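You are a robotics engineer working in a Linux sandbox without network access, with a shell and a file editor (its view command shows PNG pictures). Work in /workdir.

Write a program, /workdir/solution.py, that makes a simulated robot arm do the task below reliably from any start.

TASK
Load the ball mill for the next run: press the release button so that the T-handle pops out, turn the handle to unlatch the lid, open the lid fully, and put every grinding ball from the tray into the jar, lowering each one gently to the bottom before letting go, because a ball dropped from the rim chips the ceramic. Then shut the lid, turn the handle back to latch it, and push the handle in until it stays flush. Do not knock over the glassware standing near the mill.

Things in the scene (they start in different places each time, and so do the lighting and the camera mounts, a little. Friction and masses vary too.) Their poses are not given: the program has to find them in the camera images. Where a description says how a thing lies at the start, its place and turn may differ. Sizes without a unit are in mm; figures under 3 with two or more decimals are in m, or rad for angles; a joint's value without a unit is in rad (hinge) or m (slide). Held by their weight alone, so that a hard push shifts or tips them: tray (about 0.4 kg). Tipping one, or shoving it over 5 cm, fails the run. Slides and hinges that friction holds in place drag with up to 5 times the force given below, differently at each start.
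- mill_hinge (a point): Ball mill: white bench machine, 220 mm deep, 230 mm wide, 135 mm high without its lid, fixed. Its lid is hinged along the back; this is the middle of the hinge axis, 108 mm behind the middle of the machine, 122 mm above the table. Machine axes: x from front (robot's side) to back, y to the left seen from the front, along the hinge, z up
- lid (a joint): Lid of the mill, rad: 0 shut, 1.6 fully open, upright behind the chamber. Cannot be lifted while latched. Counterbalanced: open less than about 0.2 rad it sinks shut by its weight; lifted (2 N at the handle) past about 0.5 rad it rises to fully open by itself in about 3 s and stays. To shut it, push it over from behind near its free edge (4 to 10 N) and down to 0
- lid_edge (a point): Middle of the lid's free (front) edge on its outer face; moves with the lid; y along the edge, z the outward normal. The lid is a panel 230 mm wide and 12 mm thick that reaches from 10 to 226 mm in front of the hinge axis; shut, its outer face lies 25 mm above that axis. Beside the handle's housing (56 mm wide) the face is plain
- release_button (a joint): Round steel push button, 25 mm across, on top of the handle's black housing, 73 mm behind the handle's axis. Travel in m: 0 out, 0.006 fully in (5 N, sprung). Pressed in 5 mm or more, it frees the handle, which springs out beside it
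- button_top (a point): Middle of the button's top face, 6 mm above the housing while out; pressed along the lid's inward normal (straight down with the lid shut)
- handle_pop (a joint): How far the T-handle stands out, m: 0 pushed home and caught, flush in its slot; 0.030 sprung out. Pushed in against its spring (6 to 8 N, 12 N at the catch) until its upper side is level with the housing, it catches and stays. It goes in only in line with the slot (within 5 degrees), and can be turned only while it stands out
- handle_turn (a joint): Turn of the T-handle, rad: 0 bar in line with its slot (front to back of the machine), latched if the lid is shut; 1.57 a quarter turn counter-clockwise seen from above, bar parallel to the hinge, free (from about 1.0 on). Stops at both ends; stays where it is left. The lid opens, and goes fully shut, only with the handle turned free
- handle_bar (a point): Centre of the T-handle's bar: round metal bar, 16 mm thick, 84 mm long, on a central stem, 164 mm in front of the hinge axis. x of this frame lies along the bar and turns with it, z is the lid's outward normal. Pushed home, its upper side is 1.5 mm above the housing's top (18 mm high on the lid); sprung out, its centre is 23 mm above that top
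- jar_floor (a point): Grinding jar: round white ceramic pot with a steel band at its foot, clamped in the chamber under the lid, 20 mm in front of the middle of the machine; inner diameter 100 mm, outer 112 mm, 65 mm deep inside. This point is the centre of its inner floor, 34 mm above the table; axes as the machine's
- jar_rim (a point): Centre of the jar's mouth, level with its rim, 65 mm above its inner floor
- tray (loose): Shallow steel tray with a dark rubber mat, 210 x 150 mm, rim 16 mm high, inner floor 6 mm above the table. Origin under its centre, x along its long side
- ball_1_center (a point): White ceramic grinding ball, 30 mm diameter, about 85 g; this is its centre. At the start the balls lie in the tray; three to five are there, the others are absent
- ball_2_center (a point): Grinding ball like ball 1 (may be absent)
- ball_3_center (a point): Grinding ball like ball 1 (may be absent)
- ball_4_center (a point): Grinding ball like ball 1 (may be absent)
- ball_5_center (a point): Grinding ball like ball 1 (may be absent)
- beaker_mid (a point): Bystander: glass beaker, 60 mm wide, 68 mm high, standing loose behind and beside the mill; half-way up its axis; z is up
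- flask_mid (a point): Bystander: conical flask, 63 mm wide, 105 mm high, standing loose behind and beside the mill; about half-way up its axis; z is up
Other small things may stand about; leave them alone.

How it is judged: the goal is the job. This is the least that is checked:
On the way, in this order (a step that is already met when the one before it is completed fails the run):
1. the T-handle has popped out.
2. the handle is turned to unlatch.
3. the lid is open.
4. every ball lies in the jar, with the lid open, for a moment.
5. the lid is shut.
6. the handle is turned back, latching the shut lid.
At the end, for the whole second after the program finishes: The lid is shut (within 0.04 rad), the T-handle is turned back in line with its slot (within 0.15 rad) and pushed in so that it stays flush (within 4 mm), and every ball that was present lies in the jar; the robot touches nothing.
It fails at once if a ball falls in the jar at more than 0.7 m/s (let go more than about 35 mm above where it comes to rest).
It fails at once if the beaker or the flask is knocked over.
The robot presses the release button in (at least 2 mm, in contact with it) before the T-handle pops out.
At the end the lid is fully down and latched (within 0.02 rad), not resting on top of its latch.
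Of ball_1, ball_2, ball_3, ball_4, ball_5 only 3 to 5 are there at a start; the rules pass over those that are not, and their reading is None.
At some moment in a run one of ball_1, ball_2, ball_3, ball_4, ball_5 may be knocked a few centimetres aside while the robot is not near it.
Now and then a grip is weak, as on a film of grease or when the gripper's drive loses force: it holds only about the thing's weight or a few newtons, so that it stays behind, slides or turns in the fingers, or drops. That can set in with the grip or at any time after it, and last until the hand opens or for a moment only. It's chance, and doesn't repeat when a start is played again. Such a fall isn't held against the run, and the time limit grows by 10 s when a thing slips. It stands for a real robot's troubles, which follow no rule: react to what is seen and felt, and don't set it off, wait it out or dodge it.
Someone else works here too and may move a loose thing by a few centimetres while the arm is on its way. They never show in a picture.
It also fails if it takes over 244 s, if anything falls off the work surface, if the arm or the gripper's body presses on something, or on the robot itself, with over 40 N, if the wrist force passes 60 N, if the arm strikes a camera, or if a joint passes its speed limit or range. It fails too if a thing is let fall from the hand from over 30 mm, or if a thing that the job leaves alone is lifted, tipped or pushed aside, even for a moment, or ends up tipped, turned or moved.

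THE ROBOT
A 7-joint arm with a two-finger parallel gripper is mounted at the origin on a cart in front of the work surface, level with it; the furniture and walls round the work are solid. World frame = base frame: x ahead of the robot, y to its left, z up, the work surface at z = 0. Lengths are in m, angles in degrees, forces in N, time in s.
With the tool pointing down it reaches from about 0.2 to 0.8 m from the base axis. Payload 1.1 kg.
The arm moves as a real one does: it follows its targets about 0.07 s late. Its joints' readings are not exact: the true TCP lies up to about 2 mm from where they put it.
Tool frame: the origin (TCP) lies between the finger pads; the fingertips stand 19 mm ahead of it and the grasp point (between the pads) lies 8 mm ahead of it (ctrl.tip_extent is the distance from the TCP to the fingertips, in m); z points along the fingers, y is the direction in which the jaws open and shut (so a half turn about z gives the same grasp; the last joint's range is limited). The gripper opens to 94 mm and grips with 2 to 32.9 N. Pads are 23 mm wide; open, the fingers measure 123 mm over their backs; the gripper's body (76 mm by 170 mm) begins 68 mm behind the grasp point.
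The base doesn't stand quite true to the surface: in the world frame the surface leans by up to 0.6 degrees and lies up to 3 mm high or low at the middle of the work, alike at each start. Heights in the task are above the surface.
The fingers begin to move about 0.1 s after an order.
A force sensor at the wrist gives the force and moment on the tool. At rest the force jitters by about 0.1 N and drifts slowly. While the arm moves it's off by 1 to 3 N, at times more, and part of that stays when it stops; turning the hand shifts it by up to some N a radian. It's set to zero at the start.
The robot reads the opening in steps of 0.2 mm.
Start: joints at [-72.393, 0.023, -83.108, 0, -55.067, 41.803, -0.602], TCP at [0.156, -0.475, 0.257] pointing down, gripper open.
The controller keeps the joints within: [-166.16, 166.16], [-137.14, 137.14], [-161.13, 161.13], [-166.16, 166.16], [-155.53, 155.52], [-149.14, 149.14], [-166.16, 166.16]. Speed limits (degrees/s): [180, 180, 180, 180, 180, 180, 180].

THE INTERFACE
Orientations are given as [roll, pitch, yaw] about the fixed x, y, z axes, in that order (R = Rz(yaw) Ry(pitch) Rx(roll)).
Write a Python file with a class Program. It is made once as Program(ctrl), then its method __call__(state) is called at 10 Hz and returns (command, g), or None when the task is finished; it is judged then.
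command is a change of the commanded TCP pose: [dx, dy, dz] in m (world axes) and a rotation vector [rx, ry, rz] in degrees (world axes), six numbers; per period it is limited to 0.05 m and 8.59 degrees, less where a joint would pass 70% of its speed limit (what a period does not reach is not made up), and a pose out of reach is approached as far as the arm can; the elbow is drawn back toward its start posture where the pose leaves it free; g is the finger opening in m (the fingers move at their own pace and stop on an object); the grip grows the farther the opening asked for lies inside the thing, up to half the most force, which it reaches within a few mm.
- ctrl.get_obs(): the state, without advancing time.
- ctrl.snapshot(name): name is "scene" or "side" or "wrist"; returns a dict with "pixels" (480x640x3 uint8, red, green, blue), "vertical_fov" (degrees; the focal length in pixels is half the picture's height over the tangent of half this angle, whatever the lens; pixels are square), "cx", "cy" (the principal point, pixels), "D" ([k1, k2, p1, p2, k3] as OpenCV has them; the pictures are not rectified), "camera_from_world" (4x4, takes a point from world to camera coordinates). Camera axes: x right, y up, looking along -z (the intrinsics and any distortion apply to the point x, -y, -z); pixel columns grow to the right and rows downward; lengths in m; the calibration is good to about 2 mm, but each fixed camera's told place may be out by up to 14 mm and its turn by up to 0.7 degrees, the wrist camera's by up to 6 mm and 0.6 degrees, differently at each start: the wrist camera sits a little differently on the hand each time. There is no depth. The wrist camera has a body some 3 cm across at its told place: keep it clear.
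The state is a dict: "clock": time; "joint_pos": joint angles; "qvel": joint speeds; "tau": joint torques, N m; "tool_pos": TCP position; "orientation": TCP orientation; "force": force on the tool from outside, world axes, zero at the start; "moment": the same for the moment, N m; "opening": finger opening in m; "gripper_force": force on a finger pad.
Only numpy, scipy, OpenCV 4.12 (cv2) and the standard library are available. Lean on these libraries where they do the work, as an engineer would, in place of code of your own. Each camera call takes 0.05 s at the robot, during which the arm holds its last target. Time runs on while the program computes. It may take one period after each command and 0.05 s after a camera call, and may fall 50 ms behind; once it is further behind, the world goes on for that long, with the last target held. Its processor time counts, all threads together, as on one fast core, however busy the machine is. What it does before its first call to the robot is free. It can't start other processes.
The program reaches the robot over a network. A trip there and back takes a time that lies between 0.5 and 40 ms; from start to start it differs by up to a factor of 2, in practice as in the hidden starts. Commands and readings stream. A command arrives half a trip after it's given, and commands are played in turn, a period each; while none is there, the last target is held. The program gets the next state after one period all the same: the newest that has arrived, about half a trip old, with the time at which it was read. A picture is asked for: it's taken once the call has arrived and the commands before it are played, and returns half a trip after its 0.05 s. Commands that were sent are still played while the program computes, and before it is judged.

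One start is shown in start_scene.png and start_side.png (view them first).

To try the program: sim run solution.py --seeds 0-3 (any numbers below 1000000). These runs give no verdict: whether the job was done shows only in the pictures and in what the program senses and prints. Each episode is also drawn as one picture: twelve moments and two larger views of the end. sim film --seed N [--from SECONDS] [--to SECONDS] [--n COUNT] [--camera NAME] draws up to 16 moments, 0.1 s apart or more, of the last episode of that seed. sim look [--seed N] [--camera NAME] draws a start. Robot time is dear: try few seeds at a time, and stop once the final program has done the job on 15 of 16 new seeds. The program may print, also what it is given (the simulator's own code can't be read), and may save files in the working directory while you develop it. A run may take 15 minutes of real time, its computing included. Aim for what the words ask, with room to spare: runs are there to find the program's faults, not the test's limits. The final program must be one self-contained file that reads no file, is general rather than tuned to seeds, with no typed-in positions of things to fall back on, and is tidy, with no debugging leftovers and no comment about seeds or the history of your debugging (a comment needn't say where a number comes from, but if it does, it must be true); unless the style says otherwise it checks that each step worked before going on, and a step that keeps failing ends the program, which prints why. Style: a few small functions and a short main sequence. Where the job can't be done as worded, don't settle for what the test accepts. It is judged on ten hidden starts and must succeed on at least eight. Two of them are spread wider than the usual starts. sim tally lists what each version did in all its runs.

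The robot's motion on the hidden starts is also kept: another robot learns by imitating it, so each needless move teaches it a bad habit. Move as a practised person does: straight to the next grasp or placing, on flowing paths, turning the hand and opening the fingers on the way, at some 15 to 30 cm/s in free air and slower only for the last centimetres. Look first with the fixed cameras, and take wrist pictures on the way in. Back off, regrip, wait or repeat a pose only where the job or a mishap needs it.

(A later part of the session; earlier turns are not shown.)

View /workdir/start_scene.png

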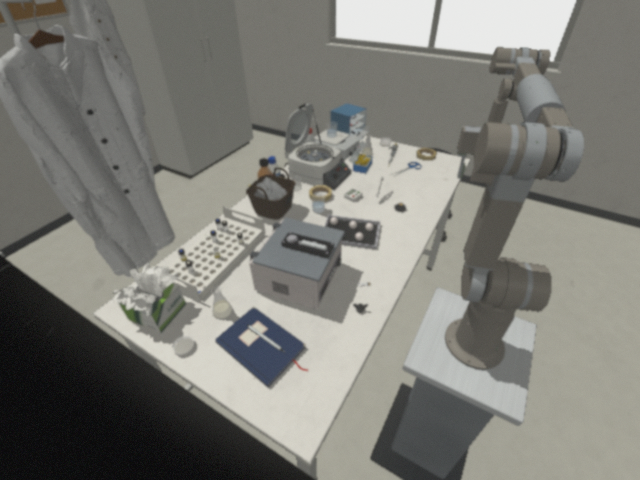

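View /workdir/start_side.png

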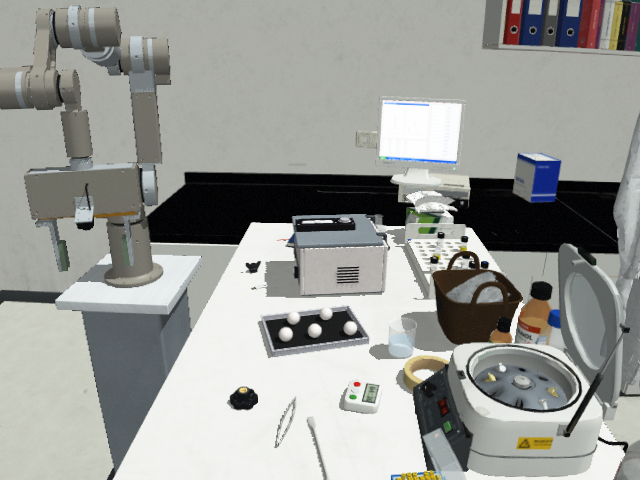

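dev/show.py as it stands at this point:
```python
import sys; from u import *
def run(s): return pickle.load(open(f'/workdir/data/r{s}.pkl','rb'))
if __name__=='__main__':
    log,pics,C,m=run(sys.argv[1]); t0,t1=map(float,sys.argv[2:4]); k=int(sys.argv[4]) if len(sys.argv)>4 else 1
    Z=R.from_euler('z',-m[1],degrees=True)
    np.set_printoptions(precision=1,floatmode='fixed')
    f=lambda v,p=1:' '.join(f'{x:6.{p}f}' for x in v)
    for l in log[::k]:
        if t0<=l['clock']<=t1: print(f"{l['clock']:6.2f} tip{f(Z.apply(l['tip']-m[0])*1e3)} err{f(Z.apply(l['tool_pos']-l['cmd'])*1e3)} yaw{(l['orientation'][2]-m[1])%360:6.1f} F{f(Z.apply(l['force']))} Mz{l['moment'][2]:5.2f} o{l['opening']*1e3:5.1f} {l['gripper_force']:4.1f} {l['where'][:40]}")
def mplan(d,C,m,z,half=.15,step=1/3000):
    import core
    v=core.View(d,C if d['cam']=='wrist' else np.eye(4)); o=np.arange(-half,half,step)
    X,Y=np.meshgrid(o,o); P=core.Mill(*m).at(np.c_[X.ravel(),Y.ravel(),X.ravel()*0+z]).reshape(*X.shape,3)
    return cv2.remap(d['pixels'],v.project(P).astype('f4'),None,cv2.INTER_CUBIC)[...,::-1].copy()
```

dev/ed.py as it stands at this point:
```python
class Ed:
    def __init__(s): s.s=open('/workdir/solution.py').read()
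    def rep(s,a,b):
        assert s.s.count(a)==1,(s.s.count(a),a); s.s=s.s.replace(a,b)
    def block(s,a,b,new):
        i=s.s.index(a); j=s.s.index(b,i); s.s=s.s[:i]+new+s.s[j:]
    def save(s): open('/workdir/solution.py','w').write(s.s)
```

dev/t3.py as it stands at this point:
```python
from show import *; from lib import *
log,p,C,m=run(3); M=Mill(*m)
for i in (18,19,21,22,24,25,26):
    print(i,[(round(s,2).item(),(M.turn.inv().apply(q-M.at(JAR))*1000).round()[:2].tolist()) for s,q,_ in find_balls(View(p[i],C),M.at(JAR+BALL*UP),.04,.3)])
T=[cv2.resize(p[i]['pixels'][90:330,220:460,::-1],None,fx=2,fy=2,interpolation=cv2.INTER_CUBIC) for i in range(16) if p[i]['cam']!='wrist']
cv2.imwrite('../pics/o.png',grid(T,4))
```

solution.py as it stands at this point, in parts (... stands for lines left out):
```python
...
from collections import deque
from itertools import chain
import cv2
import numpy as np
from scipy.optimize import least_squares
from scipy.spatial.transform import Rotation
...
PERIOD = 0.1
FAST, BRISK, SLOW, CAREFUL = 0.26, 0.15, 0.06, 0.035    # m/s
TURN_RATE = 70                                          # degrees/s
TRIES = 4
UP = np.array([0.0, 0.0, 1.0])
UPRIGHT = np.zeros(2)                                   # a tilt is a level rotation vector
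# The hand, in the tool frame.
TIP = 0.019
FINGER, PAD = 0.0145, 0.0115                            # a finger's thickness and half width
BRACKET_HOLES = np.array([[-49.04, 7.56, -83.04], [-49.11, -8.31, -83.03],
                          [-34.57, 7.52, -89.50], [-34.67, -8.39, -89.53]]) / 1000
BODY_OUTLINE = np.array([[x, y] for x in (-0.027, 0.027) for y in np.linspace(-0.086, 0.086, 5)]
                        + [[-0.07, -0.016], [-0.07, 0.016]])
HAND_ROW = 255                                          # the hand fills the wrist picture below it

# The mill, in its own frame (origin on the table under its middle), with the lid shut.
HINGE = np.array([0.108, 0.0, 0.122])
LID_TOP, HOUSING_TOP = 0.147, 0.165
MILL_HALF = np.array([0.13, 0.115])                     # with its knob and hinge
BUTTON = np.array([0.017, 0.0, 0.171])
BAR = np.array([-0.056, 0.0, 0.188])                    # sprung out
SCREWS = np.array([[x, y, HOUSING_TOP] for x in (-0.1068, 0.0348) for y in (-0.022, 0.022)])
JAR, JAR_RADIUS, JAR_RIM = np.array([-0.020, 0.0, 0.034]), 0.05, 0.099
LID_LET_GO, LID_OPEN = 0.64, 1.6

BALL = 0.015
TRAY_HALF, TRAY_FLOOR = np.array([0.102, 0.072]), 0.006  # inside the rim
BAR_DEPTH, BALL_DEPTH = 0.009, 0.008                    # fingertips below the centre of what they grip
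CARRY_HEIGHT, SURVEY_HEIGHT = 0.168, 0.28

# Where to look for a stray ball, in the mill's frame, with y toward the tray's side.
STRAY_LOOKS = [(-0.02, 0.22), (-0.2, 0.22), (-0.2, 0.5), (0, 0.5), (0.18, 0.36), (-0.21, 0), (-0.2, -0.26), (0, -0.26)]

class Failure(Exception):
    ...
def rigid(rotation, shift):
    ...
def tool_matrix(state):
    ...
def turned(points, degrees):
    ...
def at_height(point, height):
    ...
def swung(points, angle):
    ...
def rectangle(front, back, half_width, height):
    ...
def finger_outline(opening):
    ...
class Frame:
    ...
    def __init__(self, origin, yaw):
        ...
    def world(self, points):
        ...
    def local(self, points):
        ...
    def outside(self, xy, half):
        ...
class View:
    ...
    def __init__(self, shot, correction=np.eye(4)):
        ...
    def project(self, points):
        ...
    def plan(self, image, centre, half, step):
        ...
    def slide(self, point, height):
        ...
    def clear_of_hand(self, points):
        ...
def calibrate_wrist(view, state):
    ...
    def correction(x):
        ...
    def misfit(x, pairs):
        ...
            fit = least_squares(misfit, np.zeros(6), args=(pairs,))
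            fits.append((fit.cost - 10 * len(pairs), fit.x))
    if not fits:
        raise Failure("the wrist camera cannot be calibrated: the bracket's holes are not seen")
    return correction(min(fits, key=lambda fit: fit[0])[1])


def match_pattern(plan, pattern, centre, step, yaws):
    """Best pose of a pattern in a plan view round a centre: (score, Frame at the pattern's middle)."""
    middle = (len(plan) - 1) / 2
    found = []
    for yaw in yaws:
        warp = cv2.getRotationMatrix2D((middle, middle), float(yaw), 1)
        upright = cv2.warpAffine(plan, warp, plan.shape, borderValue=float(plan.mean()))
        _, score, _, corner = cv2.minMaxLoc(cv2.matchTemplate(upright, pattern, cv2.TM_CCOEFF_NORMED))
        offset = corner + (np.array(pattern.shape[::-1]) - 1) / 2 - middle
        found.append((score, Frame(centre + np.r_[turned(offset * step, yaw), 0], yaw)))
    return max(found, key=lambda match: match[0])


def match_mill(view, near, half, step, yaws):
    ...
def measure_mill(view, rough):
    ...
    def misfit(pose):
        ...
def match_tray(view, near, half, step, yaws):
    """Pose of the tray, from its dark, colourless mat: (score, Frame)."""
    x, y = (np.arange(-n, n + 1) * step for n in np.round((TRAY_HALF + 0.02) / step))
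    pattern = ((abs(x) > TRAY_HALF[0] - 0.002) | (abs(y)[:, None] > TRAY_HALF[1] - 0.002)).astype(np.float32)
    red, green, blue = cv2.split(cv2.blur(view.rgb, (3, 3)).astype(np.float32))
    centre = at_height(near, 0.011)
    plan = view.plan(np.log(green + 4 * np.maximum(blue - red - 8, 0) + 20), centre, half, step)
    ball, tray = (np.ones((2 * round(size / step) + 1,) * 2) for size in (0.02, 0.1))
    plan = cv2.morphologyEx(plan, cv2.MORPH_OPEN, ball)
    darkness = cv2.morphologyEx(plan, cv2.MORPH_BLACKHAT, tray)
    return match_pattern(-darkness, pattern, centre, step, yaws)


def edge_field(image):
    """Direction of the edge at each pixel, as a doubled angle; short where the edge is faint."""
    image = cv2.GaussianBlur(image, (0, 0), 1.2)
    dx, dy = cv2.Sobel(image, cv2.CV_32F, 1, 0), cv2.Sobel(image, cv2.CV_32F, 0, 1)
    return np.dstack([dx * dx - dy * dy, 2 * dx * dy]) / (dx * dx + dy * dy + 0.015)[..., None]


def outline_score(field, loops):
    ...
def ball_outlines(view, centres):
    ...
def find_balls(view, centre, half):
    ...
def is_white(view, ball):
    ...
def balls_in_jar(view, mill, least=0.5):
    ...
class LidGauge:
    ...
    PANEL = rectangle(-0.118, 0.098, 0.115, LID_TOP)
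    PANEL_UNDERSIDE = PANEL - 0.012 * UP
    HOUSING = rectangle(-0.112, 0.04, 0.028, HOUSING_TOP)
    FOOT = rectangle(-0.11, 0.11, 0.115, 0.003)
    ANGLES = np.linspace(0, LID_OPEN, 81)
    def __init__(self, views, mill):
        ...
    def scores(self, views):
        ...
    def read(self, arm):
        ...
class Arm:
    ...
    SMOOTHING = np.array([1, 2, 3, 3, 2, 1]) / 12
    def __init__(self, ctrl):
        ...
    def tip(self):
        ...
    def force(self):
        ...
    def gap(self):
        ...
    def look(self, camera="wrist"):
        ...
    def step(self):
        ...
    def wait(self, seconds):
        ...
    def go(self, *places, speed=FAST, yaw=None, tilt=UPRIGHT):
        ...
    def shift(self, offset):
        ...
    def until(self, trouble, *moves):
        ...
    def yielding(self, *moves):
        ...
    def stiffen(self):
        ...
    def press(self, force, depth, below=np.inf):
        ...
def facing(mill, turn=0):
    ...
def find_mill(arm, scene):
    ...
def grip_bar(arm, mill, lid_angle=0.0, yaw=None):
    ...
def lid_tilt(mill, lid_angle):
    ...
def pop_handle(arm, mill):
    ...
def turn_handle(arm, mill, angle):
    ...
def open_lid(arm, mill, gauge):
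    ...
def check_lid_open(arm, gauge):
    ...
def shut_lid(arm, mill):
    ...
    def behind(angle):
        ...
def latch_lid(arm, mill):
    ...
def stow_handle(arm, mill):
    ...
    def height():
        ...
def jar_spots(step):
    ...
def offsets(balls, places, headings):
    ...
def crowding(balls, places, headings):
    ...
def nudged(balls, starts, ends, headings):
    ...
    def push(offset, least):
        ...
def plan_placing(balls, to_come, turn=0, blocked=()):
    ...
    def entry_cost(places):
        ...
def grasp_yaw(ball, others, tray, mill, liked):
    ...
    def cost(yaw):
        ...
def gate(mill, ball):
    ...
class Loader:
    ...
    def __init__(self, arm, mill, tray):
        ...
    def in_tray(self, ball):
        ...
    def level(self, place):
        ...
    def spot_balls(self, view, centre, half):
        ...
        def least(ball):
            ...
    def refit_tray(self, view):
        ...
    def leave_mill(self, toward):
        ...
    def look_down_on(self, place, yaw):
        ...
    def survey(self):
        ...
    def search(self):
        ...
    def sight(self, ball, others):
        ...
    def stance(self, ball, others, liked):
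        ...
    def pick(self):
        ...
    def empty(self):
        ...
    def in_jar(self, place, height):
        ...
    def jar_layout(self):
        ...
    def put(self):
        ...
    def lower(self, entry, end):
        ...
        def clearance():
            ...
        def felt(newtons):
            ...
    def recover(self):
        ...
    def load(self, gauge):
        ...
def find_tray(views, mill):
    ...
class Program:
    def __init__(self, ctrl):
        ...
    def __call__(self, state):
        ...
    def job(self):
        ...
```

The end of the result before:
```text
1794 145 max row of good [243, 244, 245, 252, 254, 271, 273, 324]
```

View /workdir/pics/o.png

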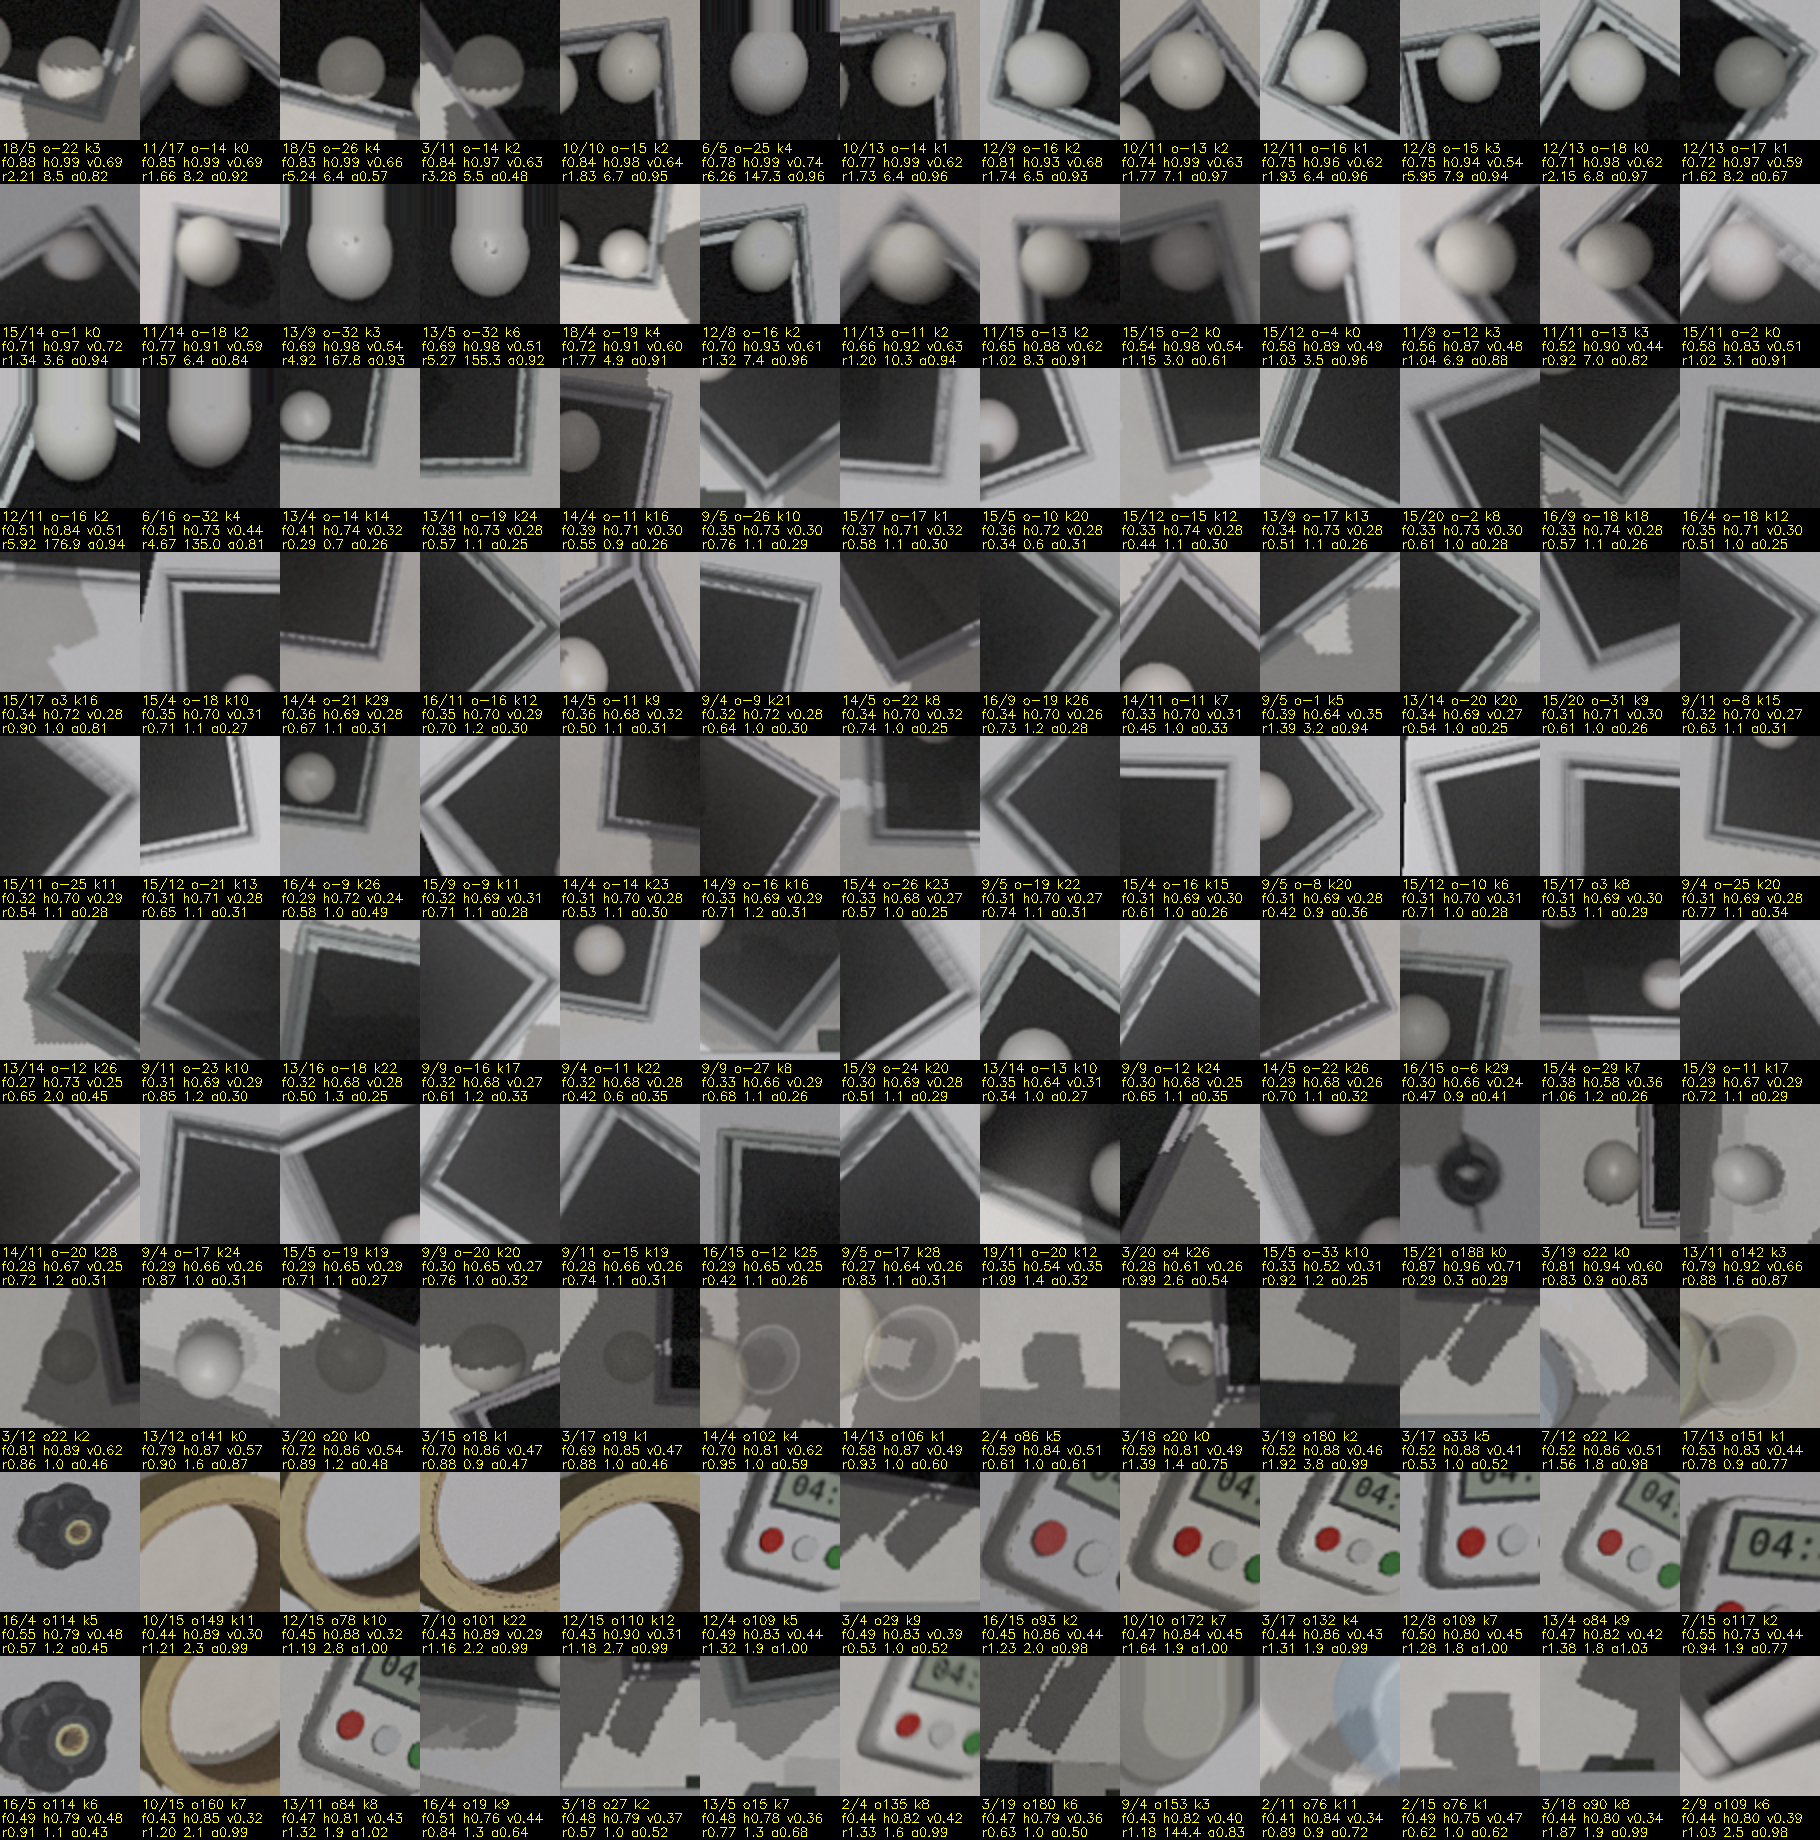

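```bash
cd /workdir/dev; cat > t14.py <<'E'
from show import *
for s in map(int,sys.argv[1:]):
    log,pics,C,m=run(s); Z=R.from_euler('z',-m[1],degrees=True)
    idx=[i for i,l in enumerate(log) if l['where'].startswith('load') and l['tip'][2]<.045 and 'lower' not in l['where'] and np.linalg.norm((l['tip']-m[0])[:2])>.12]
    for g in np.split(idx,np.nonzero(np.diff(idx)>1)[0]+1):
        F=np.array([log[i]['force'] for i in g]); n=np.linalg.norm(F,axis=1)
        print(s,round(log[g[0]]['clock'],1),'maxF',n.max().round(1),'minz',round(min(log[i]['tip'][2]-m[0][2] for i in g)*1e3,1))
        if n.max()>5.5:
            for i in g: l=log[i]; print('     ',round(l['clock'],1),((l['tip']-[0,0,m[0][2]])*1e3).round(1),((l['tool_pos']-l['cmd'])*1e3).round(1),l['force'].round(1),round(l['opening']*1e3,1),round(l['gripper_force'],1),round(l['orientation'][2]%360),l['where'][5:])
E
python3 t14.py 12 15 16 17 18 19 11
```

```text
12 13.6 maxF 3.1 minz 14.0
12 18.6 maxF 2.7 minz 14.0
12 25.9 maxF 1.9 minz 14.0
12 33.9 maxF 7.1 minz 15.6
      33.9 [ 640.  -350.    42.8] [-0.7 -1.6 16.2] [ 1.6 -0.8  0.5] 42.0 0.0 225 pick/until
      34.0 [ 640.5 -349.4   33.2] [-0.1 -1.  13.1] [ 0.   0.1 -0.1] 42.0 0.0 225 pick/until
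      34.1 [ 640.6 -349.2   25.6] [-0.  -0.8  9.7] [-0.7 -0.2 -0.8] 42.0 0.0 225 pick/until
      34.2 [ 640.7 -348.7   19.6] [ 0.1 -0.3  5.9] [ 0.1  0.8 -0.2] 42.0 0.0 225 pick/until
      34.3 [ 640.7 -348.6   15.9] [ 0.1 -0.2  2.9] [-0.6  0.3  2.9] 42.0 1.4 225 pick/wait
      34.4 [ 640.9 -348.7   15.6] [ 0.2 -0.3  2.6] [-2.7  1.4  6.2] 42.0 2.8 225 pick/wait
      34.5 [ 643.1 -350.    15.8] [ 2.3 -1.5  2.8] [ 0.6 -1.9  3.1] 29.5 5.7 225 pick/wait
      34.6 [ 643.2 -349.9   15.9] [ 2.4 -1.5  0.7] [ 1.5 -1.   3.8] 29.1 16.8 225 put/until
      34.7 [ 643.2 -349.9   15.9] [ 2.4 -1.5 -5.9] [ 1.3 -1.1  3.9] 29.1 16.8 225 put/until
      34.8 [ 642.3 -349.5   15.8] [  2.5  -2.2 -18.1] [ 3.2 -2.3  5.8] 29.1 17.2 225 put/until
      34.9 [ 637.  -346.5   17. ] [  0.8  -3.1 -33.6] [ 0.7 -0.5 -2.7] 29.1 16.5 225 put/until
      35.0 [ 632.8 -343.3   28.3] [  3.6  -7.7 -40. ] [-0.5 -0.2 -1.5] 29.1 16.4 224 put/until
12 43.7 maxF 5.5 minz 14.5
      43.7 [ 645.9 -243.5   39.5] [ 0.2 -6.7 19.3] [-0.1  0.8  0.8] 42.0 0.0 265 pick/until
      43.8 [ 645.2 -240.7   28.5] [-0.3 -3.9 12.6] [-0.3  1.1 -0.3] 42.0 0.0 265 pick/until
      43.9 [ 645.  -238.9   20.7] [-0.5 -2.1  7. ] [ 0.4 -0.8  0.2] 42.0 0.0 265 pick/until
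      44.0 [ 645.2 -238.    16.3] [-0.3 -1.2  3.3] [ 0.2 -0.1 -0.6] 42.0 0.0 265 pick/wait
      44.1 [ 645.4 -237.6   14.5] [-0.1 -0.8  1.5] [ 0.  -0.2 -0. ] 42.0 0.0 265 pick/wait
      44.2 [ 646.9 -237.8   14.6] [ 1.3 -1.   1.6] [0.6 0.5 4.5] 29.5 6.3 265 pick/wait
      44.3 [ 646.8 -237.8   14.6] [ 1.3 -1.  -0.6] [-1.   0.5  4.4] 29.1 17.5 265 put/until
      44.4 [ 646.9 -237.8   14.6] [ 1.3 -1.  -7.2] [-1.   0.5  4.5] 29.1 17.5 265 put/until
      44.5 [ 646.5 -237.7   14.6] [  2.3  -1.2 -19.8] [3.4 0.2 4.4] 29.1 16.6 265 put/until
      44.6 [ 640.  -235.2   17.5] [  0.6   0.  -34.5] [-0.7  0.  -1.4] 29.1 16.4 263 put/until
      44.7 [ 637.  -234.1   31.2] [  7.1  -1.2 -40.1] [-1.1  0.   0.3] 29.1 16.4 262 put/until
15 14.1 maxF 8.1 minz 14.4
      14.1 [417.4 315.9  42.3] [ 0.1  0.5 15.7] [-0.1  0.5  0.5] 42.0 0.0 150 pick/until
      14.2 [417.7 315.4  32.9] [ 0.4 -0.  12.7] [-0.5  0.2 -0.5] 42.0 0.0 150 pick/until
      14.3 [417.6 315.2  25.3] [ 0.3 -0.2  9.5] [-0.5  0.2  0.5] 42.0 0.0 150 pick/until
      14.4 [417.4 315.1  19.5] [ 0.1 -0.3  5.7] [0.3 0.3 0.5] 42.0 0.0 150 pick/until
      14.5 [417.3 315.   15.8] [ 0.  -0.4  2.8] [-0.5 -0.   0.3] 42.0 0.0 150 pick/wait
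      14.6 [417.4 315.   14.5] [ 0.1 -0.4  1.5] [-1.1 -0.1  5.9] 42.0 2.8 150 pick/wait
      14.7 [417.4 314.5  14.4] [ 0.1 -0.9  1.4] [-2.9 -3.1  6.9] 29.5 6.8 150 pick/wait
      14.8 [417.6 314.7  14.5] [ 0.3 -0.6 -0.7] [-1.6 -0.7  4.5] 29.1 18.1 150 put/until
      15.0 [417.6 314.8  14.5] [ 0.3 -0.6 -7.3] [-2.1 -1.   5.1] 29.1 18.1 150 put/until
      15.1 [417.6 314.7  14.5] [ -0.3   0.8 -19.4] [0.3 0.6 3. ] 28.9 18.5 150 put/until
      15.2 [413.6 311.4  18.2] [ -5.9   2.3 -32.2] [-1.1  0.5 -1.7] 28.9 16.4 150 put/until
      15.3 [414.8 309.   33.3] [ -8.6   9.8 -34.6] [-1.   0.7 -1.6] 28.9 16.4 151 put/until
15 22.8 maxF 2.6 minz 14.1
15 33.3 maxF 2.0 minz 14.1
15 40.8 maxF 4.9 minz 8.2
15 56.2 maxF 2.6 minz 7.9
16 14.4 maxF 1.8 minz 13.9
16 23.2 maxF 1.9 minz 14.0
16 31.9 maxF 3.2 minz 14.0
16 40.1 maxF 4.1 minz 13.9
16 49.4 maxF 17.1 minz 17.2
      49.4 [ 490.8 -358.2   41. ] [-1.3 -2.1 14.4] [ 0.6 -0.2  0. ] 42.0 0.0 185 pick/until
      49.5 [ 491.7 -357.5   32.3] [-0.5 -1.4 12.2] [-0.3  0.3 -0.6] 42.0 0.0 185 pick/until
      49.6 [ 491.8 -357.1   25.1] [-0.3 -1.1  9.2] [ 0.7  0.7 -0.1] 42.0 0.0 185 pick/until
      49.7 [ 491.9 -356.9   19.3] [-0.3 -0.8  5.6] [-0.3  0.6 -0. ] 42.0 0.0 185 pick/until
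      49.8 [ 492.  -356.9   17.2] [-0.  0. -1.] [-3.2  3.  15.3] 42.0 7.5 185 pick/wait
      49.9 [ 492.  -356.9   17.2] [-0. -0. -1.] [-3.7  3.3 16.4] 42.0 8.2 185 pick/wait
      50.0 [ 493.  -357.8   17.3] [ 1.  -0.8 -1. ] [ 1.4 -2.9  6.5] 29.5 7.4 185 pick/wait
      50.1 [ 493.  -357.6   17.2] [ 0.9 -0.7 -3.1] [0.7 0.  8.2] 29.1 19.9 185 put/until
      50.2 [ 493.  -357.6   17.2] [ 0.9 -0.7 -9.6] [0.5 0.2 8.3] 29.1 20.2 185 put/until
      50.3 [ 492.3 -357.1   17.4] [  0.2  -2.1 -21. ] [ 0.9 -0.2  1.9] 28.9 17.9 185 put/until
      50.4 [ 487.5 -353.6   21.1] [ -4.6  -4.6 -32.6] [-0.2 -0.3 -1.1] 28.9 16.4 186 put/until
      50.5 [ 488.5 -351.8   36.5] [ -4.3 -14.5 -32.7] [-1.  -0.6 -0.6] 28.9 16.4 187 put/until
17 14.5 maxF 10.0 minz 14.8
      14.5 [425.3 293.2  41.9] [ 0.1  0.4 15.3] [ 0.8  0.3 -0.2] 42.0 0.0 110 pick/until
      14.6 [425.5 292.6  32.6] [ 0.4 -0.2 12.5] [-0.5 -0.4 -0. ] 42.0 0.0 110 pick/until
      14.7 [425.5 292.5  25.2] [ 0.3 -0.3  9.3] [0.3 0.1 0.7] 42.0 0.0 110 pick/until
      14.8 [425.3 292.3  19.3] [ 0.2 -0.5  5.6] [-0.4 -0.1 -0.5] 42.0 0.0 110 pick/until
      14.9 [425.2 292.3  15.7] [ 0.1 -0.5  2.7] [ 0.2  0.1 -0.3] 42.0 0.0 110 pick/wait
      15.0 [425.3 292.3  14.9] [ 0.1 -0.5  1.9] [-1.  -0.2  8.5] 42.0 4.1 110 pick/wait
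      15.1 [425.  292.1  14.8] [-0.1 -0.6  1.8] [-3.3 -2.1  9.2] 29.5 8.4 110 pick/wait
      15.2 [425.3 292.3  14.8] [ 0.1 -0.5 -0.3] [-1.  -0.3  7.1] 29.1 19.4 110 put/until
      15.4 [425.3 292.4  14.8] [ 0.1 -0.4 -6.8] [-1.2 -0.   7. ] 29.1 19.5 110 put/until
      15.5 [425.2 292.4  14.9] [  0.2   1.  -19. ] [0.  2.3 3.4] 28.9 18.7 110 put/until
      15.6 [421.7 289.6  18.4] [ -2.9   3.  -32.4] [-1.1  0.9 -1.9] 28.9 16.5 111 put/until
      15.7 [420.9 286.7  33. ] [ -3.1   9.7 -36.2] [-0.1  1.  -1.9] 28.9 16.5 112 put/until
17 22.4 maxF 2.3 minz 14.0
17 30.4 maxF 2.9 minz 13.9
17 39.9 maxF 2.7 minz 14.0
18 14.0 maxF 5.7 minz 14.3
      14.0 [424.3 352.4  41.1] [-1.   0.6 14.4] [-0.  -0.5 -0.3] 42.0 0.0 215 pick/until
      14.1 [425.  352.   32.3] [-0.2  0.3 12.1] [ 0.2 -1.7  0.7] 42.0 0.0 215 pick/until
      14.2 [425.7 352.1  25.4] [0.4 0.2 9.6] [ 0.2 -1.7  0.2] 42.0 0.1 215 pick/until
      14.3 [425.3 351.5  19.4] [ 0.  -0.3  5.7] [ 0.3 -0.9  0.3] 42.0 0.1 215 pick/until
      14.4 [425.3 351.4  15.7] [ 0.  -0.4  2.7] [ 0.3 -1.1  0.4] 42.0 0.1 215 pick/wait
      14.5 [425.4 351.4  14.4] [ 0.1 -0.4  1.4] [ 0.1 -1.3  3.5] 42.0 1.7 215 pick/wait
      14.6 [425.4 351.5  14.4] [ 0.1 -0.3  1.4] [-2.1  0.3  4.5] 29.5 6.4 215 pick/wait
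      14.7 [425.5 351.5  14.3] [ 0.3 -0.3 -0.8] [-0.3 -1.6  4.6] 28.9 18.8 215 put/until
      14.9 [425.5 351.5  14.3] [ 0.2 -0.3 -7.1] [-0.8 -2.   5.2] 28.9 19.1 215 put/until
      15.0 [425.3 351.4  14.3] [ -0.3   0.7 -19.2] [-0.2 -1.1  4.7] 29.1 18.6 214 put/until
      15.1 [422.3 348.7  17. ] [ -4.4   2.  -33.4] [ 1.2 -1.7 -1. ] 29.1 16.4 212 put/until
      15.2 [421.4 345.4  28.7] [ -8.    7.2 -40.4] [ 2.  -2.1 -2.3] 29.1 16.4 209 put/until
18 21.9 maxF 3.3 minz 14.2
18 29.7 maxF 2.0 minz 14.0
18 37.9 maxF 3.0 minz 14.0
18 46.8 maxF 2.2 minz 14.0
19 14.1 maxF 3.1 minz 13.9
19 22.6 maxF 4.9 minz 13.9
19 30.9 maxF 3.3 minz 13.9
19 39.5 maxF 2.7 minz 14.0
19 49.2 maxF 2.9 minz 14.0
11 13.5 maxF 2.6 minz 14.0
11 22.3 maxF 2.7 minz 14.1
11 30.4 maxF 2.1 minz 13.9
11 40.2 maxF 2.0 minz 14.0
11 47.8 maxF 1.8 minz 14.1
```

```bash
cd /workdir/dev; cat > t15.py <<'E'
import sys; sys.path.insert(0,'..')
from show import *
import solution as S
T=[]
for s,ii in ((15,(4,5,11,12,15,17)),(17,(4,5)),(18,(4,5)),(12,(4,8,13)),(16,(4,15))):
  log,pics,C,m=run(s); f=None
  for i in ii:
    v=S.View(pics[i],C)
    if f is None: f=S.match_tray(v,np.r_[v.eye[:2],0],.25,.0025,np.arange(-60,60,2.5))[1]; c=np.r_[f.origin[:2],m[0][2]+.016]
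    sc,f=S.match_tray(v,f.origin,.19,.0025,f.yaw+np.arange(-20,21,2.5))
    im=v.plan(v.rgb.astype('f4'),c,.15,.00075).clip(0,255).astype('u1')[...,::-1].copy()
    P=f.world(S.rectangle(-.105,.105,.075,0))[:,:2]
    cv2.polylines(im,[((P-c[:2])/.00075+200).round().astype(int)],True,(0,0,255),1); cv2.putText(im,f'{s}/{i} {sc:.2f}',(5,20),0,.7,(0,255,255),2); T.append(im)
cv2.imwrite('../pics/o.png',grid(T,5))
E
python3 t15.py
```

View /workdir/pics/o.png

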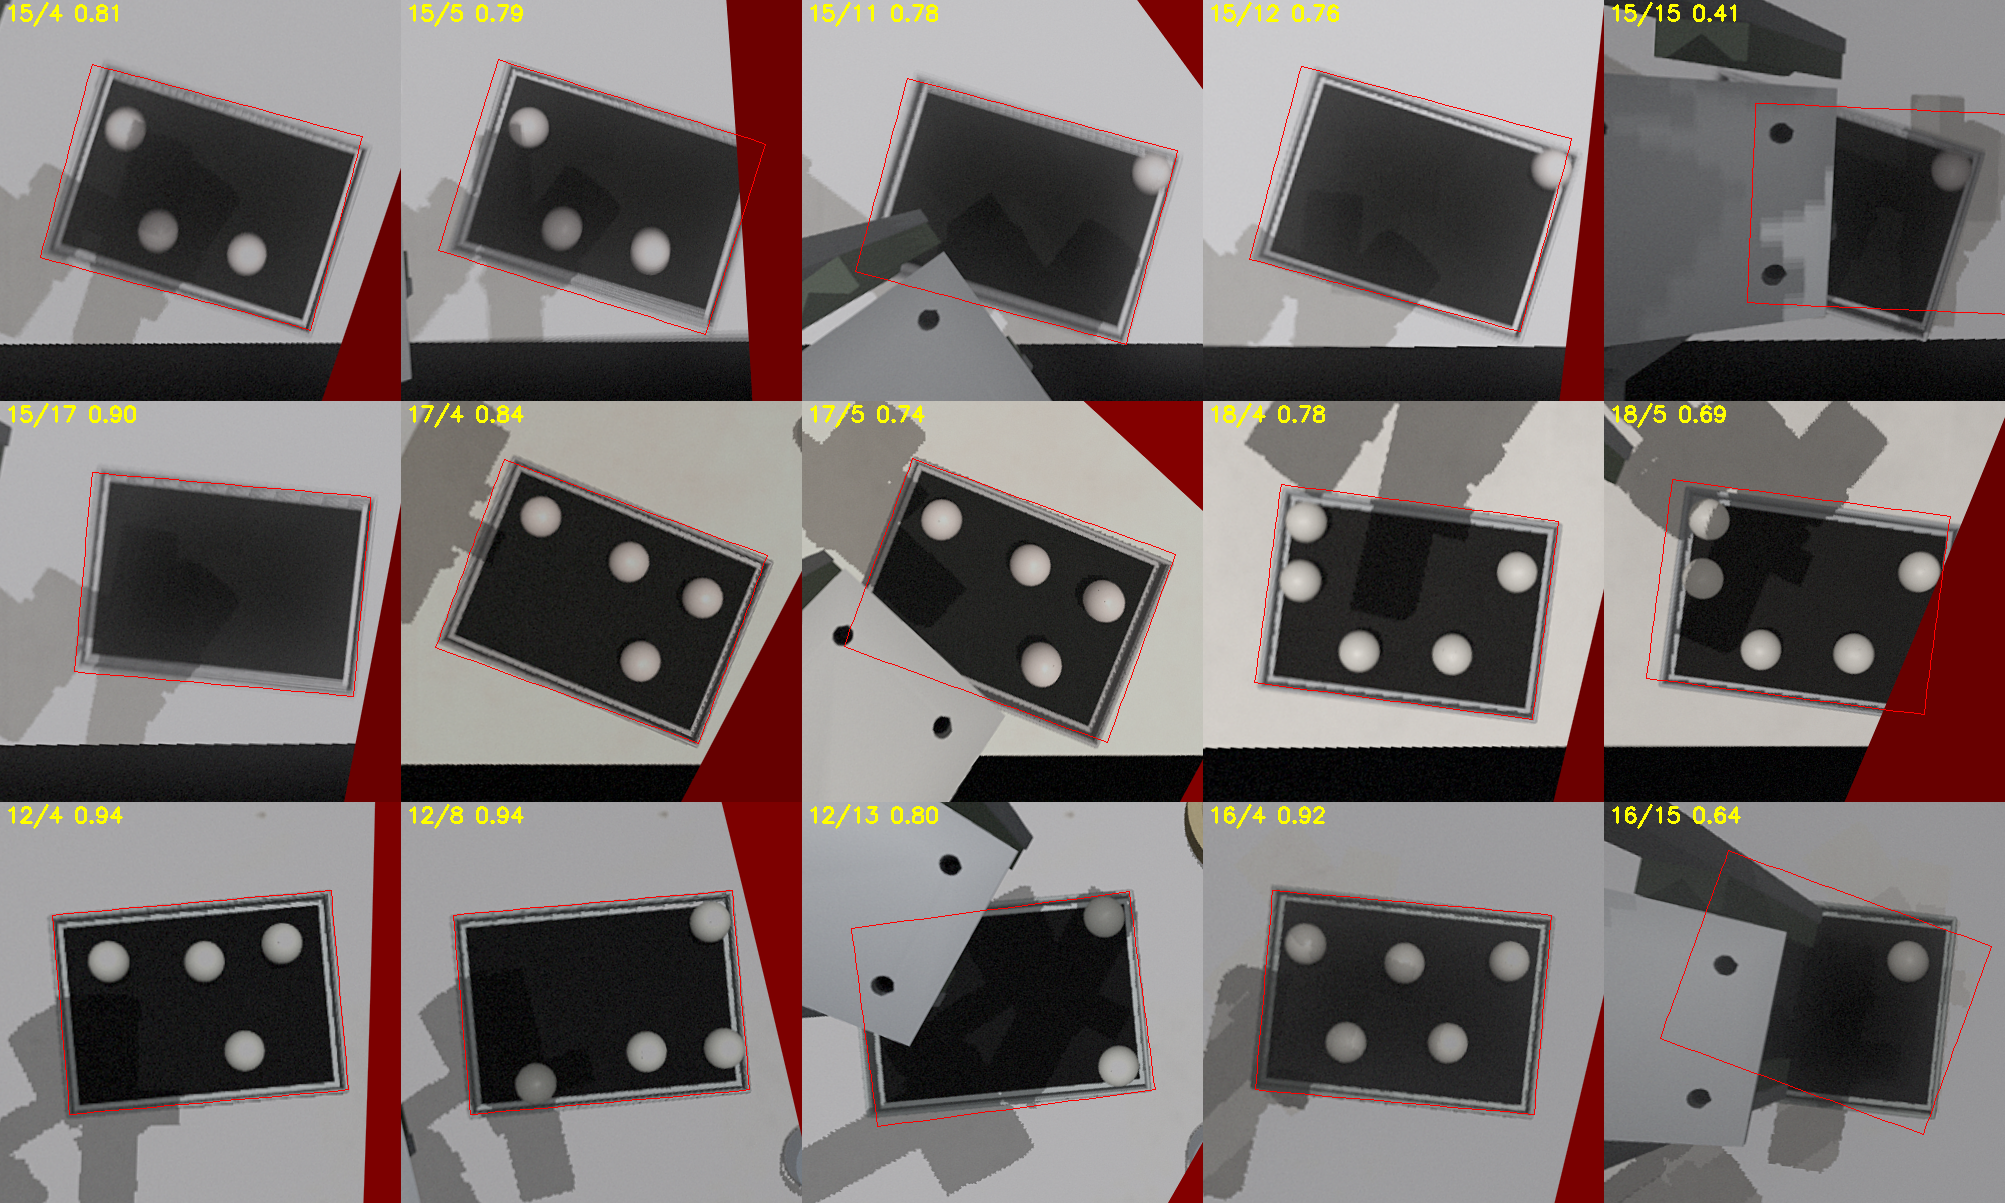

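```bash
cd /workdir/dev; cat > t16.py <<'E'
import sys,time; sys.path.insert(0,'..')
from show import *
import solution as S
def measure(view,rough,MAT,step=.0015,half=.18,yaws=np.arange(-15,16,1.5)):
    x, y = (np.arange(-n, n + 1) * step for n in np.round((MAT + 0.006) / step))
    beyond=np.maximum(abs(x)-MAT[0],abs(y)[:,None]-MAT[1])
    pattern=(beyond*np.exp(-(beyond/.003)**2)*1e3).astype('f4')
    centre=S.at_height(rough.origin,S.TRAY_FLOOR)
    plan=view.plan(view.log,centre,half,step)
    plan=plan-cv2.GaussianBlur(plan,(0,0),3)
    return S.match_pattern(plan,pattern,centre,step,rough.yaw+yaws)
if __name__=='__main__':
  if sys.argv[1]=='dims':
    for s in (12,16,17,9,10,15,11):
        log,pics,C,m=run(s); v=S.View(pics[4],C); f=S.match_tray(v,np.r_[v.eye[:2],0],.25,.0025,np.arange(-60,60,2.5))[1]
        print(s,max((round(measure(v,f,np.array([a,b])/1e3,.001,.125,np.arange(-3,3.1,1))[0],2),a,b) for a in range(94,103) for b in range(64,73)))
  else:
    MAT=np.array([float(a) for a in sys.argv[1:3]])/1e3; T=[]
    for s in [2,3,5,6,7,8,9,10,11,12,13,14,15,16,17,18,19]:
        log,pics,C,m=run(s); M=S.Frame(*m); f0=None; o=[]
        for i,p in enumerate(pics):
            if p['cam']!='wrist' or p['st']['clock']<8 or M.outside(p['st']['tool_pos'][:2],S.MILL_HALF)<0: continue
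            v=S.View(p,C)
            if f0 is None:
                r=S.find_tray({'scene':S.View(pics[1]),'side':S.View(pics[2])},M); o.append(f'rough {(r.origin[:2]*1e3).round()} {r.yaw}')
                t=time.process_time(); sc,f0=measure(v,r,MAT); o.append(f'{(f0.origin[:2]*1e3).round()} {f0.yaw} {sc:.2f} {time.process_time()-t:.3f}s |'); continue
            sc,f=measure(v,S.Frame(f0.origin+[.02,-.02,0],f0.yaw+6),MAT); d=(f.origin-f0.origin)*1e3
            o.append(f'({d[0]:.0f},{d[1]:.0f},{f.yaw-f0.yaw:.0f} s{sc:.2f})')
        print(s,*o)
E
python3 t16.py dims
```

```text
12 (0.61, 98, 67)
16 (0.58, 98, 68)
17 (0.63, 97, 67)
9 (0.64, 97, 67)
10 (0.58, 98, 68)
15 (0.69, 97, 66)
11 (0.65, 97, 67)
```

```bash
cd /workdir/dev; python3 t16.py 97.5 67.5
```

```text
2 rough [ 527. -244.] -7.5 [ 517. -256.] -6.0 0.59 0.044s | (-0,0,0 s0.58) (2,-1,2 s0.48) (1,0,0 s0.65) (2,-1,2 s0.55) (1,2,0 s0.45)
3 rough [ 580. -291.] 7.5 [ 569. -271.] 4.5 0.59 0.042s | (0,-0,0 s0.53) (0,-0,0 s0.51) (2,1,0 s0.50) (0,1,0 s0.64) (2,1,0 s0.56) (-0,-1,2 s0.38) (-0,0,2 s0.68) (0,1,0 s0.68) (-0,2,2 s0.44) (3,1,2 s0.46)
5 rough [478. 220.] 0.0 [474. 217.] 0.0 0.56 0.042s | (1,1,0 s0.50) (-0,0,2 s0.45) (1,-1,0 s0.61)
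6 rough [486. 322.] -7.5 [474. 315.] -4.5 0.65 0.037s | (1,1,0 s0.52) (0,-0,0 s0.60) (1,1,0 s0.64) (0,-0,0 s0.61) (1,1,0 s0.57) (0,-0,0 s0.52) (0,-0,0 s0.51)
7 rough [ 539. -281.] -7.5 [ 544. -282.] -4.5 0.59 0.030s | (0,-0,0 s0.51) (2,-1,0 s0.55) (2,2,0 s0.61) (56,-4,-2 s0.43)
8 rough [439. 342.] 0.0 [427. 346.] 3.0 0.64 0.026s | (-1,-0,0 s0.52) (-1,2,2 s0.60) (0,3,2 s0.54)
9 rough [521. 369.] 15.0 [532. 363.] 13.5 0.53 0.025s | (-1,-3,0 s0.47) (-1,-2,0 s0.50) (-0,-0,0 s0.40)
10 rough [ 484. -225.] 15.0 [ 489. -253.] 13.5 0.62 0.043s | (1,0,0 s0.59) (1,0,0 s0.62) (-0,-0,0 s0.60) (1,0,0 s0.53) (1,0,0 s0.42) (4,-4,0 s0.54)
11 rough [442. 292.] -22.5 [453. 290.] -27.0 0.55 0.026s | (0,-2,2 s0.49) (1,2,2 s0.53) (1,3,0 s0.36) (3,-0,2 s0.43) (1,-2,0 s0.73) (19,-11,2 s0.50) (3,-1,0 s0.28)
12 rough [ 550. -290.] -7.5 [ 560. -283.] -6.0 0.63 0.025s | (2,-1,2 s0.63) (0,-0,2 s0.60) (3,-1,2 s0.60) (3,-1,2 s0.62) (0,-2,2 s0.45) (-5,3,2 s0.39)
13 rough [ 491. -329.] 7.5 [ 500. -335.] 10.5 0.61 0.038s | (-2,0,0 s0.48) (-2,0,0 s0.52) (-1,1,0 s0.64) (41,17,0 s0.39) (-2,0,0 s0.54) (-1,1,0 s0.51) (-1,1,0 s0.45)
14 rough [583. 273.] 15.0 [588. 257.] 16.5 0.49 0.025s | (1,1,0 s0.45) (1,-0,-2 s0.42) (2,-0,0 s0.50) (31,8,-2 s0.44)
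15 rough [468. 370.] 15.0 [476. 370.] 18.0 0.54 0.027s | (1,-1,0 s0.31) (6,7,0 s0.40) (9,8,-2 s0.37) (5,5,0 s0.68) (6,6,-2 s0.38) (7,4,-2 s0.28) (14,-13,-9 s0.30) (16,-15,-9 s0.21) (14,-18,-9 s0.22) (75,-4,-4 s0.93)
16 rough [ 418. -340.] 7.5 [ 412. -326.] 6.0 0.60 0.028s | (-0,0,0 s0.58) (1,1,0 s0.51) (1,1,0 s0.56) (1,-1,0 s0.45) (1,1,0 s0.38)
17 rough [481. 365.] 22.5 [472. 355.] 22.5 0.58 0.031s | (1,-0,0 s0.45) (6,3,0 s0.37) (6,3,2 s0.43) (66,28,0 s0.44)
18 rough [504. 378.] 7.5 [504. 372.] 7.5 0.54 0.026s | (2,0,0 s0.38) (5,0,2 s0.53) (8,4,3 s0.54) (9,-1,3 s0.55) (9,1,3 s0.50)
19 rough [387. 362.] 22.5 [390. 350.] 7.5 0.56 0.025s | (2,-2,2 s0.37) (1,-1,0 s0.40) (0,-2,2 s0.52) (-1,-1,2 s0.46) (-0,1,2 s0.45)
```

```bash
cd /workdir/dev; cat > e26.py <<'E'
from ed import *
e=Ed()
e.rep("HAND_ROW = 255 ","HAND_ROW = 275 ")
e.rep("TRAY_HALF, TRAY_FLOOR = np.array([0.102, 0.072]), 0.006  # inside the rim","TRAY_HALF = np.array([0.101, 0.071])                    # inside the rim\nMAT_HALF, TRAY_FLOOR = np.array([0.0975, 0.0675]), 0.006")
e.rep("def match_pattern(plan, pattern, centre, step, yaws):","def match_pattern(plan, pattern, centre, step, yaws, method=cv2.TM_CCOEFF_NORMED):")
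e.rep("cv2.matchTemplate(upright, pattern, cv2.TM_CCOEFF_NORMED)","cv2.matchTemplate(upright, pattern, method)")
e.rep('"""Pose of the tray, from its dark','"""Rough pose of the tray, from its dark')
e.rep('''def edge_field(image):''','''def measure_tray(view, rough):
    """Exact pose of the tray, from the edge of its mat in a wrist picture; None if too little of that is seen."""
    step = 0.0015
    x, y = (np.arange(-n, n + 1) * step for n in np.round((MAT_HALF + 0.006) / step))
    beyond = np.maximum(abs(x) - MAT_HALF[0], abs(y)[:, None] - MAT_HALF[1])
    pattern = (beyond * np.exp(-(beyond / 0.003) ** 2)).astype(np.float32)
    relief = np.tanh(3 * (view.log - cv2.GaussianBlur(view.log, (0, 0), 4)))
    relief[HAND_ROW:] = 0
    centre = at_height(rough.origin, TRAY_FLOOR)
    score, tray = match_pattern(view.plan(relief, centre, 0.19, step), pattern / abs(pattern).sum(), centre, step,
                                rough.yaw + np.arange(-21, 22, 1.5), cv2.TM_CCORR)
    return score, tray


def edge_field(image):''')
e.save()
E
python3 e26.py; sed -i 's/sc,f0=measure(v,r,MAT)/sc,f0=S.measure_tray(v,r)/; s/sc,f=measure(v,S.Frame(f0.origin+\[.02,-.02,0\],f0.yaw+6),MAT)/sc,f=S.measure_tray(v,S.Frame(f0.origin+[.02,-.02,0],f0.yaw+6))/' t16.py; python3 t16.py 97.5 67.5
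```

```text
2 rough [ 527. -244.] -7.5 [ 517. -256.] -6.0 0.58 0.038s | (-0,0,0 s0.51) (1,2,0 s0.28) (1,0,0 s0.41) (0,-0,2 s0.32) (1,2,0 s0.29)
3 rough [ 580. -291.] 7.5 [ 569. -271.] 4.5 0.54 0.038s | (0,-0,0 s0.42) (0,-0,0 s0.34) (2,1,0 s0.35) (0,1,0 s0.52) (2,1,0 s0.38) (1,-1,2 s0.21) (-0,0,2 s0.51) (0,1,0 s0.52) (-0,2,2 s0.23) (3,1,2 s0.24)
5 rough [478. 220.] 0.0 [474. 217.] 0.0 0.60 0.036s | (1,1,0 s0.47) (1,1,0 s0.37) (1,-1,0 s0.42)
6 rough [486. 322.] -7.5 [474. 315.] -4.5 0.60 0.036s | (1,1,0 s0.42) (0,-0,0 s0.46) (1,1,0 s0.56) (0,-0,0 s0.47) (1,1,0 s0.43) (0,-0,0 s0.32) (0,-0,0 s0.25)
7 rough [ 539. -281.] -7.5 [ 544. -282.] -4.5 0.54 0.039s | (1,0,-2 s0.41) (2,-1,0 s0.40) (2,2,0 s0.41) (1,2,-2 s0.27)
8 rough [439. 342.] 0.0 [427. 346.] 3.0 0.57 0.036s | (-1,-0,0 s0.38) (0,3,2 s0.47) (0,1,2 s0.32)
9 rough [521. 369.] 15.0 [532. 363.] 13.5 0.38 0.044s | (-1,-3,0 s0.29) (-1,-2,0 s0.28) (-0,-0,0 s0.21)
10 rough [ 484. -225.] 15.0 [ 489. -253.] 13.5 0.58 0.053s | (1,0,0 s0.49) (1,0,0 s0.44) (-0,-0,0 s0.49) (1,0,0 s0.33) (1,0,0 s0.20) (4,-4,0 s0.30)
11 rough [442. 292.] -22.5 [453. 290.] -27.0 0.51 0.053s | (0,-2,2 s0.40) (1,2,2 s0.32) (1,3,0 s0.24) (2,0,2 s0.21) (1,-2,0 s0.54) (0,-2,2 s0.27) (2,-2,2 s0.12)
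12 rough [ 550. -290.] -7.5 [ 560. -283.] -6.0 0.60 0.030s | (2,-1,2 s0.54) (0,-0,2 s0.50) (3,-1,2 s0.42) (3,-1,2 s0.47) (1,-1,0 s0.27) (-5,3,2 s0.22)
13 rough [ 491. -329.] 7.5 [ 500. -335.] 10.5 0.52 0.053s | (-2,0,0 s0.35) (-2,0,0 s0.34) (-1,1,0 s0.50) (-13,8,0 s0.03) (-2,-1,0 s0.32) (-0,1,-2 s0.25) (-0,1,-2 s0.22)
14 rough [583. 273.] 15.0 [588. 257.] 16.5 0.35 0.056s | (1,1,0 s0.31) (1,-0,-2 s0.23) (2,-0,0 s0.26) (0,-1,0 s0.20)
15 rough [468. 370.] 15.0 [476. 370.] 18.0 0.40 0.055s | (1,-1,0 s0.18) (6,7,0 s0.21) (8,9,-2 s0.16) (5,5,0 s0.44) (5,8,-2 s0.15) (6,6,-2 s0.13) (15,-13,-12 s0.36) (16,-13,-12 s0.18) (13,-15,-12 s0.45) (15,-19,-12 s0.06)
16 rough [ 418. -340.] 7.5 [ 412. -326.] 6.0 0.47 0.054s | (-0,0,0 s0.42) (1,1,0 s0.34) (1,1,0 s0.32) (1,-1,0 s0.20) (1,1,0 s0.18)
17 rough [481. 365.] 22.5 [472. 355.] 22.5 0.52 0.054s | (1,-0,0 s0.34) (6,3,0 s0.30) (6,3,2 s0.31) (6,3,0 s0.27)
18 rough [504. 378.] 7.5 [504. 372.] 7.5 0.48 0.033s | (2,0,0 s0.28) (5,0,2 s0.35) (9,4,2 s0.39) (9,-1,3 s0.32) (9,1,3 s0.23)
19 rough [387. 362.] 22.5 [390. 350.] 7.5 0.45 0.031s | (3,-3,0 s0.28) (-1,-2,0 s0.25) (0,-2,2 s0.31) (-1,-1,2 s0.27) (-0,1,2 s0.23)
```

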